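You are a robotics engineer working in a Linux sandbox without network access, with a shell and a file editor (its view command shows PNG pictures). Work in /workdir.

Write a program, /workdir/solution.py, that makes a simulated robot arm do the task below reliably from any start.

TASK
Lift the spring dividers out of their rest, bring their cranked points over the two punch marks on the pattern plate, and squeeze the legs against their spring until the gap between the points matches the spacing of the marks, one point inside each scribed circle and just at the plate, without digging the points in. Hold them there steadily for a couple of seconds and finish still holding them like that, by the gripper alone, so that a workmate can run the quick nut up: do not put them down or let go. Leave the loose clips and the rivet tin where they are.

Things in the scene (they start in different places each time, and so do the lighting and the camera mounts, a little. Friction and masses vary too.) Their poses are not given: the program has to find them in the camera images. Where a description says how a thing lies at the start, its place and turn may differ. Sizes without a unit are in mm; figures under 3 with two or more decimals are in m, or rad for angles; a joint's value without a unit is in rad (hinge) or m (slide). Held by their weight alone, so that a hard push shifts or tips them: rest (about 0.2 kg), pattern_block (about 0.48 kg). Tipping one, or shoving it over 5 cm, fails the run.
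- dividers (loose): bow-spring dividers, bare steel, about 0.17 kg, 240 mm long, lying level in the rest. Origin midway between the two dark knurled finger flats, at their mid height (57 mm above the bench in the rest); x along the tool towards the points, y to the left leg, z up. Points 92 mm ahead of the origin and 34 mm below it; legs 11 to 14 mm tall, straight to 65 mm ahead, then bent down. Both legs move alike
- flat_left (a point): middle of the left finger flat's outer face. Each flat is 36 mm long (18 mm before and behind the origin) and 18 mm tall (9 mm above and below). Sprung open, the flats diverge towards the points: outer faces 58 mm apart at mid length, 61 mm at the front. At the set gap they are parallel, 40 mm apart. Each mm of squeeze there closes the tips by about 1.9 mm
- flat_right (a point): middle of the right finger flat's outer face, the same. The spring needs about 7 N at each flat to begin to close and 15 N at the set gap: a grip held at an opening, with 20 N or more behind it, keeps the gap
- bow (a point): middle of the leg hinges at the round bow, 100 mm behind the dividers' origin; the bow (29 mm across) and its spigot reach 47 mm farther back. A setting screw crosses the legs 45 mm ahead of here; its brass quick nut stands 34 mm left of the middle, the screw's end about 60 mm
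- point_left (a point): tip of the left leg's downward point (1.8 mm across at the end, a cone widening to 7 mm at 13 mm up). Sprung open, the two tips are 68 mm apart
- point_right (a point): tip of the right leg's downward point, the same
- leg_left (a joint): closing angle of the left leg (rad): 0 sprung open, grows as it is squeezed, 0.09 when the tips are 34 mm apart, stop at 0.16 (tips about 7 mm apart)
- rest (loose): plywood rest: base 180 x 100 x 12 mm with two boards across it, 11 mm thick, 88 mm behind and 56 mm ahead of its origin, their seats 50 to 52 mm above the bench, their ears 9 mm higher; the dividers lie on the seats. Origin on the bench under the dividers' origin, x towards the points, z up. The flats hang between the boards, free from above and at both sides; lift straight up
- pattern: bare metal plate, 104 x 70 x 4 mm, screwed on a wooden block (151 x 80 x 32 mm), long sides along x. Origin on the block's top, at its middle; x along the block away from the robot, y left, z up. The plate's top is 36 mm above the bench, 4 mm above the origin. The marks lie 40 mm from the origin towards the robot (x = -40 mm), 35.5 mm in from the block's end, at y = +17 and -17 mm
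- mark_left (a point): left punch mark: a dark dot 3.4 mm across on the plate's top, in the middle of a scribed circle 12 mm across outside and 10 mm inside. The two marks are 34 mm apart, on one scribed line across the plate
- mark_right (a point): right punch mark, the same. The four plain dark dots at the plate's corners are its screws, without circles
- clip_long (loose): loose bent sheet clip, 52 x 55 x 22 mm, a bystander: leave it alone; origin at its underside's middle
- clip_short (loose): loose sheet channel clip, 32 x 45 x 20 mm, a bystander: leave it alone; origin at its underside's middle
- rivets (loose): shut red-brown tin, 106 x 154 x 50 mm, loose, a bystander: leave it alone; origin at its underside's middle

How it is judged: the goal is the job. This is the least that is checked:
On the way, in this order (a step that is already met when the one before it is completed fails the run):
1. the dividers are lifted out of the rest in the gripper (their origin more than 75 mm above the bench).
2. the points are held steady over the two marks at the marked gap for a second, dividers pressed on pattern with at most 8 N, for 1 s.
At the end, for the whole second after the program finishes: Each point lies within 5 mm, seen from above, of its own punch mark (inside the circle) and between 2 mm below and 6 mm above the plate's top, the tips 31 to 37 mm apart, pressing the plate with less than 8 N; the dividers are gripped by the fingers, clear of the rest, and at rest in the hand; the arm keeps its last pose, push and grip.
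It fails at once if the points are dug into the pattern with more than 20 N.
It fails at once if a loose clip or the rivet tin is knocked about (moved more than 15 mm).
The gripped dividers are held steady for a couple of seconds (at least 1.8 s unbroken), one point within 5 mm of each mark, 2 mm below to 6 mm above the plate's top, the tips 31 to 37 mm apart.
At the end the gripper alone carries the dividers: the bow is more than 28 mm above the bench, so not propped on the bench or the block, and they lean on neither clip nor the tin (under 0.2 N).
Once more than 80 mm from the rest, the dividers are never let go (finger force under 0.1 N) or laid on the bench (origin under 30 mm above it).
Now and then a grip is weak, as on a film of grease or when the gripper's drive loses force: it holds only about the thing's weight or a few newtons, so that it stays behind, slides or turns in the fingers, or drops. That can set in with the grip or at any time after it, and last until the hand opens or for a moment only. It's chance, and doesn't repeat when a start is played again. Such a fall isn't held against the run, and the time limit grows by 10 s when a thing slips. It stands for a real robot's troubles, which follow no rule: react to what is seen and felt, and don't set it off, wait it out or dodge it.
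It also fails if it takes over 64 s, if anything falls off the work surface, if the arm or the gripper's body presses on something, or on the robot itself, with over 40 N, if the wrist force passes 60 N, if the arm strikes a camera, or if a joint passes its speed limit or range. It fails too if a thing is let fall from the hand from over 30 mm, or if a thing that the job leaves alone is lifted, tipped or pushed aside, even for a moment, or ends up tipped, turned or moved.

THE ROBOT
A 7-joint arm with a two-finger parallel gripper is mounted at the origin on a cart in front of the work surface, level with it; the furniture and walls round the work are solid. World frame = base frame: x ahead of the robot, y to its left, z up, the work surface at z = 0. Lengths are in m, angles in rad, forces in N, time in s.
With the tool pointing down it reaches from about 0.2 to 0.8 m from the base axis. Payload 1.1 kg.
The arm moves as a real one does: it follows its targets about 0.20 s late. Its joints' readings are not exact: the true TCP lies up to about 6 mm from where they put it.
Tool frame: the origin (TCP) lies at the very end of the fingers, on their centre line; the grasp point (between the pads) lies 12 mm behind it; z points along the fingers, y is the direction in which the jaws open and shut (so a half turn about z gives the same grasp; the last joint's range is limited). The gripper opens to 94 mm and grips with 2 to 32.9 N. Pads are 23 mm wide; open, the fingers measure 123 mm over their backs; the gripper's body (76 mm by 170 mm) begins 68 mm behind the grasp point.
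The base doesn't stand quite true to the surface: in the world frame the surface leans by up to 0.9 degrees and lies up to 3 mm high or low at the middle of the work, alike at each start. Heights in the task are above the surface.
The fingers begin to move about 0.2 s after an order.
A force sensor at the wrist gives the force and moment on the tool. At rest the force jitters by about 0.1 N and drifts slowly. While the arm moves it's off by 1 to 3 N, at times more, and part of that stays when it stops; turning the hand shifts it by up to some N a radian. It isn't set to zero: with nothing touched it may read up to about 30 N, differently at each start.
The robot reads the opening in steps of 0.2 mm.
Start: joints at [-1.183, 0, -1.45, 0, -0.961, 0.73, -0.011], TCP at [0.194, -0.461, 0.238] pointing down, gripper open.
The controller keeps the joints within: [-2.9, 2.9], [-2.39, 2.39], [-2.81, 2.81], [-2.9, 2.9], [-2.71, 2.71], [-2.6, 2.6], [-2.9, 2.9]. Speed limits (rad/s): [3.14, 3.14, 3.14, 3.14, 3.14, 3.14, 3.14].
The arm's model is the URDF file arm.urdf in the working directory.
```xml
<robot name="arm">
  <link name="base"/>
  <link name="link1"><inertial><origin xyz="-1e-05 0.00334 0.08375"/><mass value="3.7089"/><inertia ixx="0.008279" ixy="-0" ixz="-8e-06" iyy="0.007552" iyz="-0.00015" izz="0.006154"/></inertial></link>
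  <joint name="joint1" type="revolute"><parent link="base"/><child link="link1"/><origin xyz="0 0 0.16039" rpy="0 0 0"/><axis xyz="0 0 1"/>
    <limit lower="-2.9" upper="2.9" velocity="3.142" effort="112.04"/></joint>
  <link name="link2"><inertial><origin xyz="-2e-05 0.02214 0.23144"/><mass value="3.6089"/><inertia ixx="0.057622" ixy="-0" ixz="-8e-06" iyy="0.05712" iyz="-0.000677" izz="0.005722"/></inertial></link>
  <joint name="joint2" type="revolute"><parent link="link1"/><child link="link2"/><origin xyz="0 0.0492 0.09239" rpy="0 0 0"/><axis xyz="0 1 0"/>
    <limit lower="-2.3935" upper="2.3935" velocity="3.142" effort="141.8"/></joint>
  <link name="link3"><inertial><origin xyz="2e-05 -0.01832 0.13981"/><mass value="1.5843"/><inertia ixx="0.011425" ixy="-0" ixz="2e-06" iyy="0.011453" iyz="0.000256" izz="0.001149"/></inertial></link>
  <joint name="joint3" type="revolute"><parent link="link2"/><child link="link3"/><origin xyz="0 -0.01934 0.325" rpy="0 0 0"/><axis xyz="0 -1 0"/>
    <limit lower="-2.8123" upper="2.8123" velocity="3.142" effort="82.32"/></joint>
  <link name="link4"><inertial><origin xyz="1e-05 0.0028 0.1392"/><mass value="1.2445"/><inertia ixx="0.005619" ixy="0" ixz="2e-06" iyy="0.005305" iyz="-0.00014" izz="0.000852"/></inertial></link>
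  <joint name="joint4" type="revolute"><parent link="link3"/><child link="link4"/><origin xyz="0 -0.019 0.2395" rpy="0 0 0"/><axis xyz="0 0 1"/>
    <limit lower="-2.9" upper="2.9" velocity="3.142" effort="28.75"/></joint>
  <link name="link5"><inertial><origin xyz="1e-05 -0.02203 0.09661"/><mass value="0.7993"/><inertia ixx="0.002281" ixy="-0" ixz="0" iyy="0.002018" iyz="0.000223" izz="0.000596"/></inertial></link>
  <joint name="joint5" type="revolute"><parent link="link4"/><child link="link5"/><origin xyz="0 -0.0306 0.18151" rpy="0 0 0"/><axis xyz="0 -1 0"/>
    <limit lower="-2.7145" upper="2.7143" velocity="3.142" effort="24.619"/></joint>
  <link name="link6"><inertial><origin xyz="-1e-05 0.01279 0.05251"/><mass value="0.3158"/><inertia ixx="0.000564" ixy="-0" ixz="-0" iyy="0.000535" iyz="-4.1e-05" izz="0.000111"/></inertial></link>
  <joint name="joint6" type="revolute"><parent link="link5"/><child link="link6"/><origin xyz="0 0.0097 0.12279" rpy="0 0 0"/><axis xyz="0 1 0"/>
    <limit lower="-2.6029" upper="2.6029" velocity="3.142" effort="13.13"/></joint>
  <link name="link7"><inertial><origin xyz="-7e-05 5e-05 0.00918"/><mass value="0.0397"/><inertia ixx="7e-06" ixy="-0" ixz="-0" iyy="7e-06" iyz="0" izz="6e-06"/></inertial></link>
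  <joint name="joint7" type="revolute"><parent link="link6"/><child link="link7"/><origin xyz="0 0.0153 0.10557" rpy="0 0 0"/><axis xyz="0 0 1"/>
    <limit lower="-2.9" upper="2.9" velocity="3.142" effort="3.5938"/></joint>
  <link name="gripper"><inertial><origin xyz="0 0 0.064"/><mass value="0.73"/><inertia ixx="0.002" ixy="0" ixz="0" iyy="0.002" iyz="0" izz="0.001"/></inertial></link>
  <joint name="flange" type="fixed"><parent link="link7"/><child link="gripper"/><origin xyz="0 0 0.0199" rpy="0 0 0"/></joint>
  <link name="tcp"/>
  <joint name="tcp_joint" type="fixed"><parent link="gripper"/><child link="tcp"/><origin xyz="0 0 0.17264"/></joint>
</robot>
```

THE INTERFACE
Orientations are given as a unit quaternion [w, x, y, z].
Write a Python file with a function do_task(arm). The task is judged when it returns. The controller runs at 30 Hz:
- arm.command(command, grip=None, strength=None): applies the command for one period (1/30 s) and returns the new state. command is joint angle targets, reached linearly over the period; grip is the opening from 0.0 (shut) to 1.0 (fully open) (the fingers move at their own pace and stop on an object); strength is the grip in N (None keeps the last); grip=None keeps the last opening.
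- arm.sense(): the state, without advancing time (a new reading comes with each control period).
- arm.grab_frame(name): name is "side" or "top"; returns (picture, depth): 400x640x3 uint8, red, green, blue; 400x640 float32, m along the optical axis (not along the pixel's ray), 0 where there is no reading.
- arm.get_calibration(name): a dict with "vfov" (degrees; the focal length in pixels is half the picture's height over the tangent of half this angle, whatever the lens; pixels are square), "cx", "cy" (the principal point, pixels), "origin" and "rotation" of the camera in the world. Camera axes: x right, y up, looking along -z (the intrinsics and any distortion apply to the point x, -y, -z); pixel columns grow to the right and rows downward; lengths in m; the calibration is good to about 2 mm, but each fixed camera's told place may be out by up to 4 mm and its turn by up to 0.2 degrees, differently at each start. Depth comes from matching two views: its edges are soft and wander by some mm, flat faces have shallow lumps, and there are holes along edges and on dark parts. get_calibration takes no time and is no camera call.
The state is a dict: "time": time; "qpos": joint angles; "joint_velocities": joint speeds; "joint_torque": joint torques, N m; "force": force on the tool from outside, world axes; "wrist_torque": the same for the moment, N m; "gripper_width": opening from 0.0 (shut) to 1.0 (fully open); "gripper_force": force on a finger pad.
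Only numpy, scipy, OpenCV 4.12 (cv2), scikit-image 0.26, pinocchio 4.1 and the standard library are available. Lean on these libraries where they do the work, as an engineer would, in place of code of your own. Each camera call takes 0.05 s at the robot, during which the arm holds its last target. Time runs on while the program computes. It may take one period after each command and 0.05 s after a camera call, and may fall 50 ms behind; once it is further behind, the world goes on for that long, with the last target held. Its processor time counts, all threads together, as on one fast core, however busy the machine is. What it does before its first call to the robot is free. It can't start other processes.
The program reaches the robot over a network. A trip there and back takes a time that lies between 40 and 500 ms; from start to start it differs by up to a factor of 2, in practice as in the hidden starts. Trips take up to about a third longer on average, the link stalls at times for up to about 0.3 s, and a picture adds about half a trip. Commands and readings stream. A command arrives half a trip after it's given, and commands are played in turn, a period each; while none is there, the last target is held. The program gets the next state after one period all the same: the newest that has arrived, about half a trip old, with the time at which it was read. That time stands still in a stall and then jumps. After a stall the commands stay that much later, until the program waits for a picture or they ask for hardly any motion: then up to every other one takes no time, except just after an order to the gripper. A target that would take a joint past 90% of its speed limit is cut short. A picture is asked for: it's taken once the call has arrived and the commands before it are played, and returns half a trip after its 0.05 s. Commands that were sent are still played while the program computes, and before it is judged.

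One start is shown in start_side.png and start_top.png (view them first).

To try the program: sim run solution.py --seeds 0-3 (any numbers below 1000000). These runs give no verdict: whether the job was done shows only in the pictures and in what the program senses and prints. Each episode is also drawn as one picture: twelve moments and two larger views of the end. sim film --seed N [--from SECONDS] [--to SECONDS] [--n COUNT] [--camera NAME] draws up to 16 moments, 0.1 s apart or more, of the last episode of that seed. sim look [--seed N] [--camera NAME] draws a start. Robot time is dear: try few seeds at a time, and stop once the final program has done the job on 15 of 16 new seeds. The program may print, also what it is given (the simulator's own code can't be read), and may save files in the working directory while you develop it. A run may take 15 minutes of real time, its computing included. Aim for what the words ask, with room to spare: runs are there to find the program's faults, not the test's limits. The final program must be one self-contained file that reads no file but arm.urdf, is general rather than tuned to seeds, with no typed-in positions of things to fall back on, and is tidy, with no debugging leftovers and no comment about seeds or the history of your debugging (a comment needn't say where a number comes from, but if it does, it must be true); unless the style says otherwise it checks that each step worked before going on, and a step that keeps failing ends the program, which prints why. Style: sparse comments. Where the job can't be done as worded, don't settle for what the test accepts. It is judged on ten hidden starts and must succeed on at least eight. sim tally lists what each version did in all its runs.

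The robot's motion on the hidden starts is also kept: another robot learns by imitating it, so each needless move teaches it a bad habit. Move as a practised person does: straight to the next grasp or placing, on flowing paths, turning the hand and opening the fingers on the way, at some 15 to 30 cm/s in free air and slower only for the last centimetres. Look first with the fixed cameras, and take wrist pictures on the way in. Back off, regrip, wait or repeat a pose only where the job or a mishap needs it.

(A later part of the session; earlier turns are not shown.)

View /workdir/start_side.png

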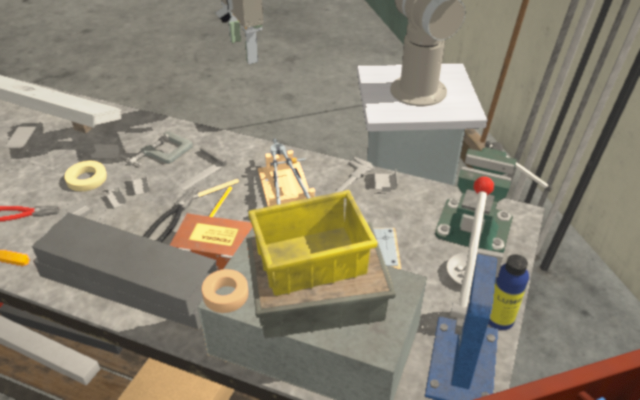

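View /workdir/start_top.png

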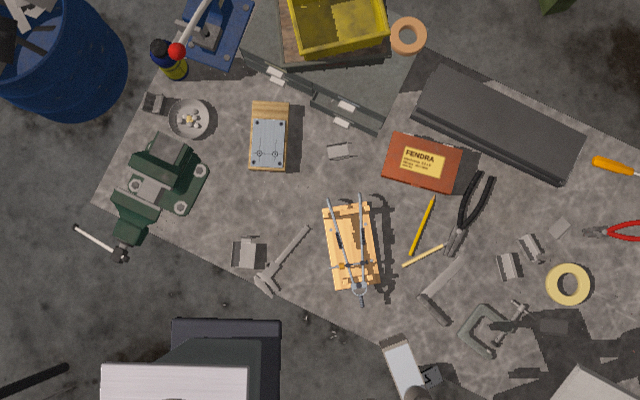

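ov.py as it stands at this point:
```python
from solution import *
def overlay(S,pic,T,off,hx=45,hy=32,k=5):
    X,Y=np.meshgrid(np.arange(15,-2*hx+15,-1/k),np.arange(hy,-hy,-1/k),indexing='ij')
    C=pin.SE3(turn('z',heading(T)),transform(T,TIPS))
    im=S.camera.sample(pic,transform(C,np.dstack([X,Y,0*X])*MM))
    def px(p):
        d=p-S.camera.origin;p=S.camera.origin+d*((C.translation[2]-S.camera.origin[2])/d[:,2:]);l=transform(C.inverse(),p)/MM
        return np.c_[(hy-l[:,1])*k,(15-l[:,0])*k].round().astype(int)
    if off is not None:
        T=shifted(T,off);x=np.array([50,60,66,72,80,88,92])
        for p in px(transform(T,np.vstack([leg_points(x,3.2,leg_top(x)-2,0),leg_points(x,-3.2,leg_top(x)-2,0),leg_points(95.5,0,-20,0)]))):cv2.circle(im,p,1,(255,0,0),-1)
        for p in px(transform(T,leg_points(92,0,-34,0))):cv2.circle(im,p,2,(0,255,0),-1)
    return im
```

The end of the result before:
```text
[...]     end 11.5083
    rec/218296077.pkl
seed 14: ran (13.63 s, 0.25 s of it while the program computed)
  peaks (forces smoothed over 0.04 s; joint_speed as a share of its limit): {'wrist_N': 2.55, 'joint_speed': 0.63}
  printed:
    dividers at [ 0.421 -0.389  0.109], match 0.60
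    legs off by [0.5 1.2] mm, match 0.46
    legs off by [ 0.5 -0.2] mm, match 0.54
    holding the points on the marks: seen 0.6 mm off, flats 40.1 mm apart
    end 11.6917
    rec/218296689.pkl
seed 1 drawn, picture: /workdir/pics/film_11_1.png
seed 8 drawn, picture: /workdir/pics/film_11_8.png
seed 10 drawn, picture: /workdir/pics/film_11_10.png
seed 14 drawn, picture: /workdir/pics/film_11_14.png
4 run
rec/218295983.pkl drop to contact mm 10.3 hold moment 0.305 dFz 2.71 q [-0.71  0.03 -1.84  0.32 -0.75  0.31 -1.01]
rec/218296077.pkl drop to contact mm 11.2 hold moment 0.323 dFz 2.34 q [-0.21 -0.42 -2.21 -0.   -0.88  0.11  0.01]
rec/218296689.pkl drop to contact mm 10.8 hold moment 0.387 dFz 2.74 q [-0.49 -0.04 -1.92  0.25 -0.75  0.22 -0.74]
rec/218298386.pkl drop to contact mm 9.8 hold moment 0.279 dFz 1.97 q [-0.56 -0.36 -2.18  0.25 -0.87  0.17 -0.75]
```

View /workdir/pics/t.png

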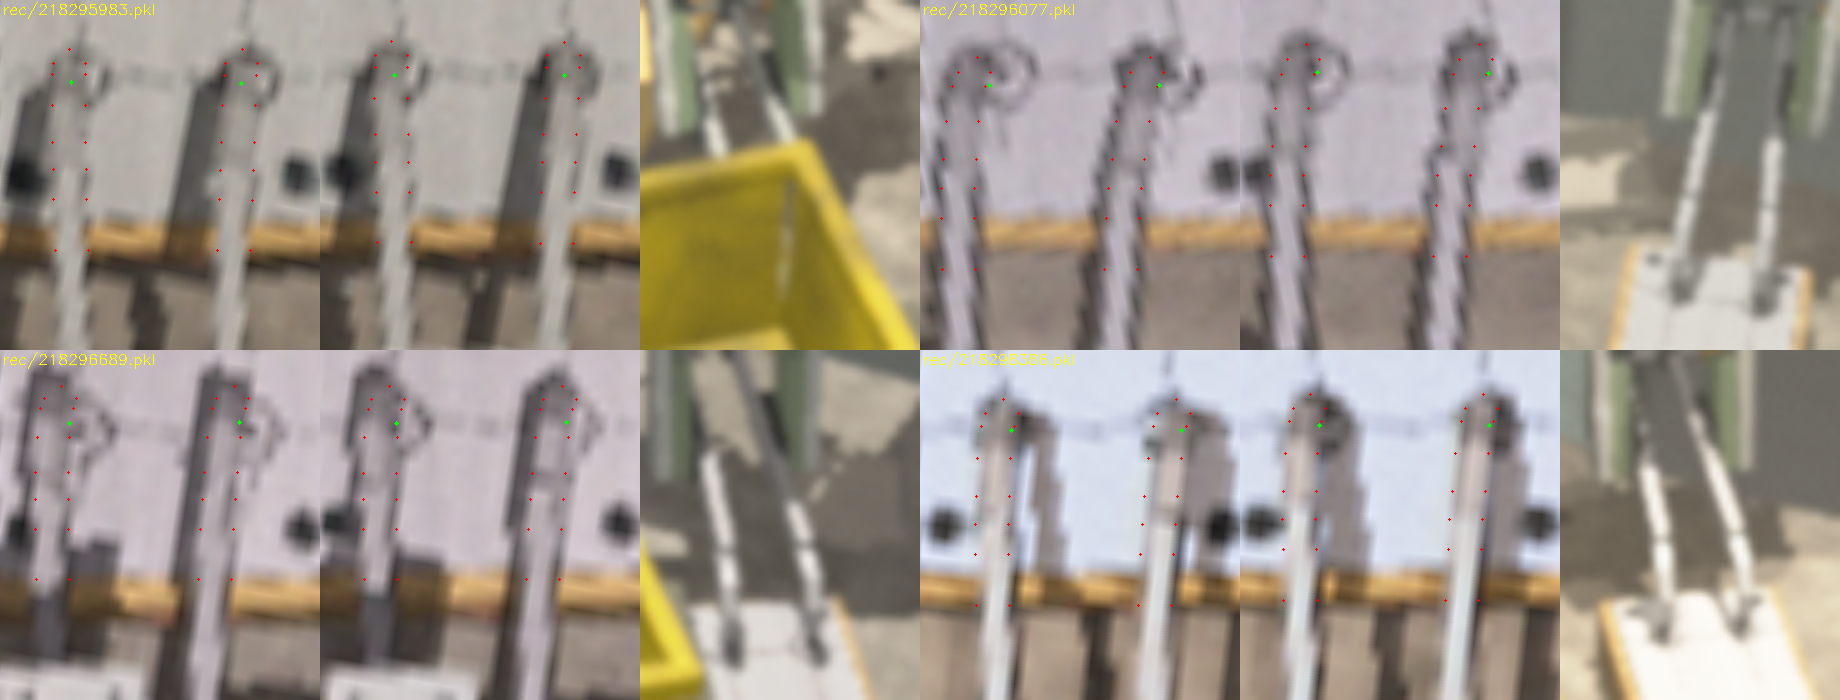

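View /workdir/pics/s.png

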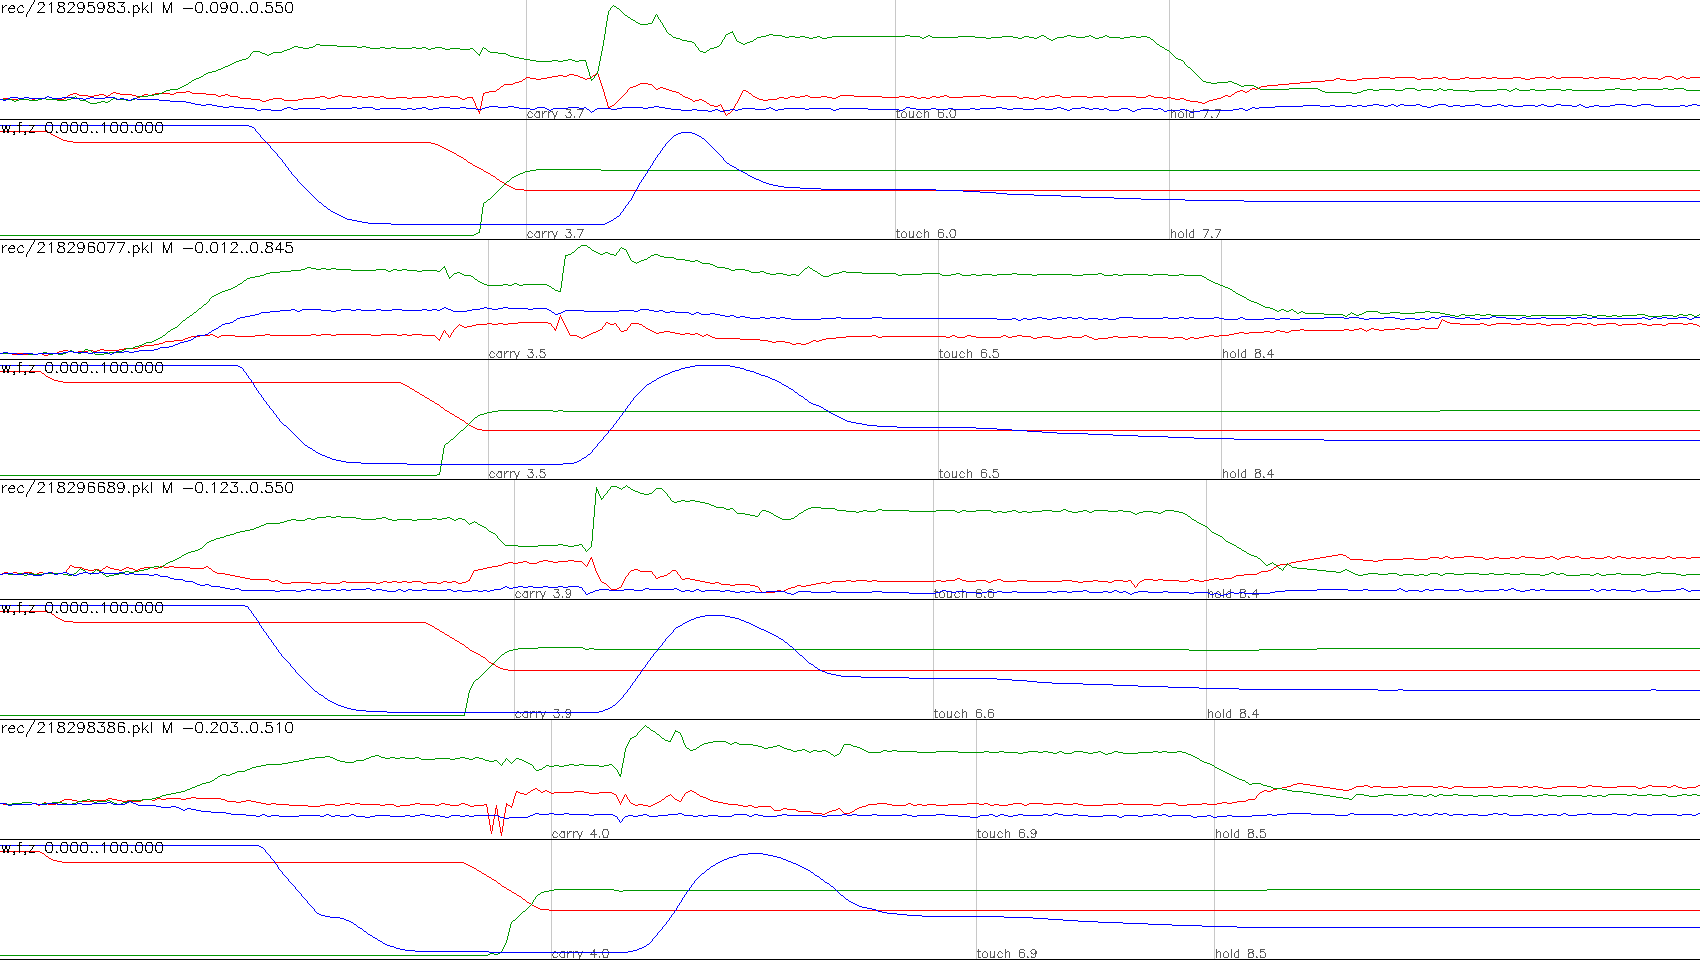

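```bash
cd /workdir; sim run dev.py --seeds 20-27 | grep -v drawn; python3 show.py 8
```

View /workdir/pics/t.png

```text
seed 20: ran (13.76 s, 0.37 s of it while the program computed)
  peaks (forces smoothed over 0.04 s; joint_speed as a share of its limit): {'wrist_N': 2.68, 'joint_speed': 0.47}
  printed:
    dividers at [ 0.471 -0.399 -0.078], match 0.70
    legs off by [ 0.  -8.8] mm, match 0.36
    legs off by [ 1.  -0.5] mm, match 0.44
    holding the points on the marks: seen 1.1 mm off, flats 40.1 mm apart
    end 11.9583
    rec/218368217.pkl
seed 21: ran (14.16 s, 0.31 s of it while the program computed)
  peaks (forces smoothed over 0.04 s; joint_speed as a share of its limit): {'wrist_N': 2.51, 'joint_speed': 0.43}
  printed:
    dividers at [ 0.487 -0.371 -0.075], match 0.55
    legs off by [-2.5  5.2] mm, match 0.60
    legs off by [ 1.  -0.2] mm, match 0.56
    holding the points on the marks: seen 1.0 mm off, flats 40.1 mm apart
    end 12.2917
    rec/218369522.pkl
seed 22: ran (18.36 s, 0.24 s of it while the program computed)
  peaks (forces smoothed over 0.04 s; joint_speed as a share of its limit): {'wrist_N': 2.43, 'joint_speed': 0.54}
  printed:
    dividers at [ 0.525 -0.338  0.351], match 0.63
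    legs off by [ 2.5 -2. ] mm, match 0.52
    legs off by [1.  0.2] mm, match 0.59
    legs off by [ 0.5 -0.8] mm, match 0.56
    holding the points on the marks: seen 0.9 mm off, flats 40.1 mm apart
    end 16.4333
    rec/218378134.pkl
seed 23: ran (24.06 s, 0.31 s of it while the program computed)
  peaks (forces smoothed over 0.04 s; joint_speed as a share of its limit): {'wrist_N': 2.76, 'joint_speed': 0.61}
  printed:
    dividers at [ 0.426 -0.383  0.063], match 0.64
    legs off by [9.5 6.2] mm, match 0.61
    legs off by [-9.  -7.2] mm, match 0.45
    legs off by [-0.5  1.2] mm, match 0.47
    legs off by [-11.5   2. ] mm, match 0.46
    legs off by [-10.    1.5] mm, match 0.50
    legs off by [22.  -8.2] mm, match 0.65
    stopped: the points will not stay on the marks
    end 22.35
    rec/218387673.pkl
seed 24: ran (13.47 s, 0.29 s of it while the program computed)
  peaks (forces smoothed over 0.04 s; joint_speed as a share of its limit): {'wrist_N': 2.59, 'joint_speed': 0.29}
  printed:
    dividers at [ 0.434 -0.394 -0.438], match 0.61
    legs off by [0.5 4.8] mm, match 0.61
    legs off by [ 1.  -0.2] mm, match 0.45
    holding the points on the marks: seen 1.0 mm off, flats 40.1 mm apart
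    end 11.6333
    rec/218411037.pkl
seed 25: ran (13.17 s, 0.34 s of it while the program computed)
  peaks (forces smoothed over 0.04 s; joint_speed as a share of its limit): {'wrist_N': 2.63, 'joint_speed': 0.52}
  printed:
    dividers at [ 0.423 -0.376 -0.105], match 0.63
    legs off by [ 5.5 -5.5] mm, match 0.31
    legs off by [ 1.  -0.5] mm, match 0.26
    holding the points on the marks: seen 1.1 mm off, flats 40.1 mm apart
    end 11.45
    rec/218412200.pkl
seed 26: ran (13.08 s, 0.23 s of it while the program computed)
  peaks (forces smoothed over 0.04 s; joint_speed as a share of its limit): {'wrist_N': 2.84, 'joint_speed': 0.26}
  printed:
    dividers at [ 0.408 -0.358 -0.512], match 0.59
    legs off by [-4.   0.2] mm, match 0.55
    legs off by [ 2.5 -0.5] mm, match 0.59
    holding the points on the marks: seen 2.5 mm off, flats 40.1 mm apart
    end 11.2583
    rec/218422350.pkl
seed 27: ran (13.18 s, 0.17 s of it while the program computed)
  peaks (forces smoothed over 0.04 s; joint_speed as a share of its limit): {'wrist_N': 2.7, 'joint_speed': 0.33}
  printed:
    dividers at [ 0.484 -0.37  -0.261], match 0.59
    legs off by [-3.5 -5.5] mm, match 0.50
    legs off by [1.5 0. ] mm, match 0.56
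    holding the points on the marks: seen 1.5 mm off, flats 40.1 mm apart
    end 11.3833
    rec/218428163.pkl
8 run
rec/218368217.pkl drop to contact mm 12.5 hold moment 0.217 dFz 1.43 q [-0.57 -0.28 -2.09  0.19 -0.83  0.18 -0.54]
rec/218369522.pkl drop to contact mm 11.7 hold moment 0.371 dFz 2.59 q [-0.27 -0.42 -2.21  0.01 -0.87  0.11 -0.02]
rec/218378134.pkl drop to contact mm 13.8 hold moment 0.394 dFz 2.31 q [-0.38 -0.01 -1.9   0.18 -0.72  0.2  -0.48]
rec/218387673.pkl drop to contact mm 8.5 hold moment 0.007 dFz 0.03 q [-0.57 -0.09 -1.96  0.14 -0.75  0.19 -0.39]
rec/218411037.pkl drop to contact mm 10.5 hold moment 0.403 dFz 2.69 q [-0.44 -0.31 -2.15  0.17 -0.83  0.15 -0.46]
rec/218412200.pkl drop to contact mm 11.8 hold moment 0.203 dFz 1.63 q [-0.47 -0.39 -2.18  0.15 -0.87  0.14 -0.42]
rec/218422350.pkl drop to contact mm 11.8 hold moment 0.374 dFz 2.17 q [-0.58 -0.04 -1.92  0.26 -0.74  0.24 -0.75]
rec/218428163.pkl drop to contact mm 10.0 hold moment 0.194 dFz 1.48 q [-0.52 -0.4  -2.19  0.15 -0.86  0.15 -0.45]
```

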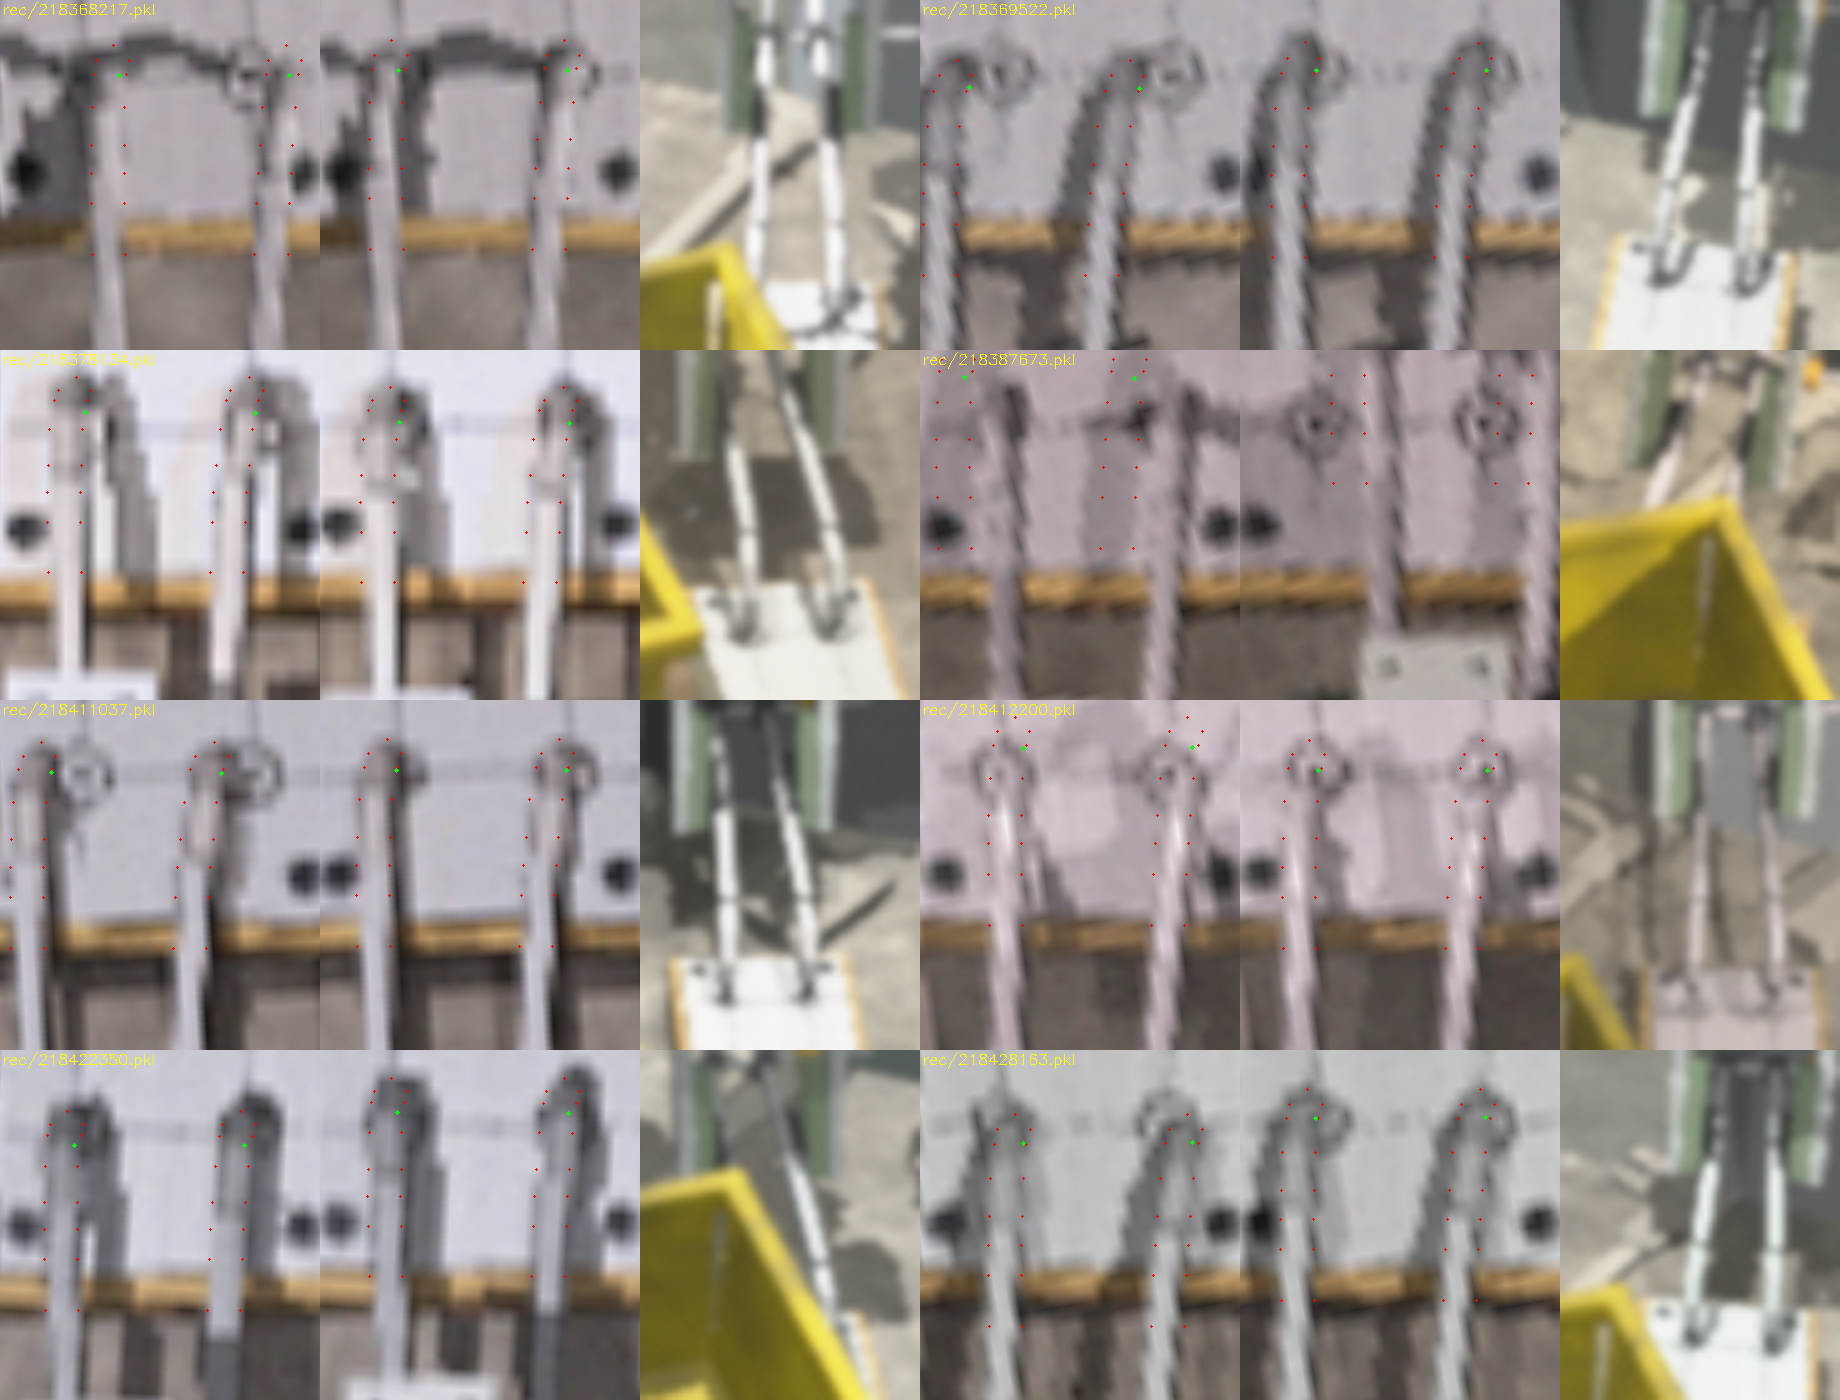

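```bash
cd /workdir; cat > t6.py <<'E'
from ov import *
import pickle,glob,io,contextlib,copy
S=Scene();out=[];cache=[]
for fn in sorted(glob.glob('rec/*.pkl')):
    D=pickle.load(open(fn,'rb'))
    with contextlib.redirect_stdout(io.StringIO()):S.survey(D['cal'],*D['pics'][0][1])
    p,T,off=D['legs'][0];T=pin.SE3(T);ch=log_colour(p)-S.background
    f=lambda a:overlay(S,np.clip(a,0,255).astype('u1'),T,None,hx=35,hy=36,k=4)
    out.append(np.hstack([f(p),f(ch*250+150),overlay(S,D['pics'][0][1][0],S.rest,None,hx=35,hy=42,k=4)]))
cv2.imwrite('pics/t.png',np.vstack([np.hstack(out[i:i+2]) for i in range(0,len(out),2)])[...,::-1])
E
python3 show.py rec/218378134.pkl rec/218368217.pkl rec/218387673.pkl; python3 t6.py
```

View /workdir/pics/t.png

View /workdir/pics/s.png

```text
rec/218378134.pkl drop to contact mm 13.8 hold moment 0.394 dFz 2.31 q [-0.38 -0.01 -1.9   0.18 -0.72  0.2  -0.48]
rec/218368217.pkl drop to contact mm 12.5 hold moment 0.217 dFz 1.43 q [-0.57 -0.28 -2.09  0.19 -0.83  0.18 -0.54]
rec/218387673.pkl drop to contact mm 8.5 hold moment 0.007 dFz 0.03 q [-0.57 -0.09 -1.96  0.14 -0.75  0.19 -0.39]
```

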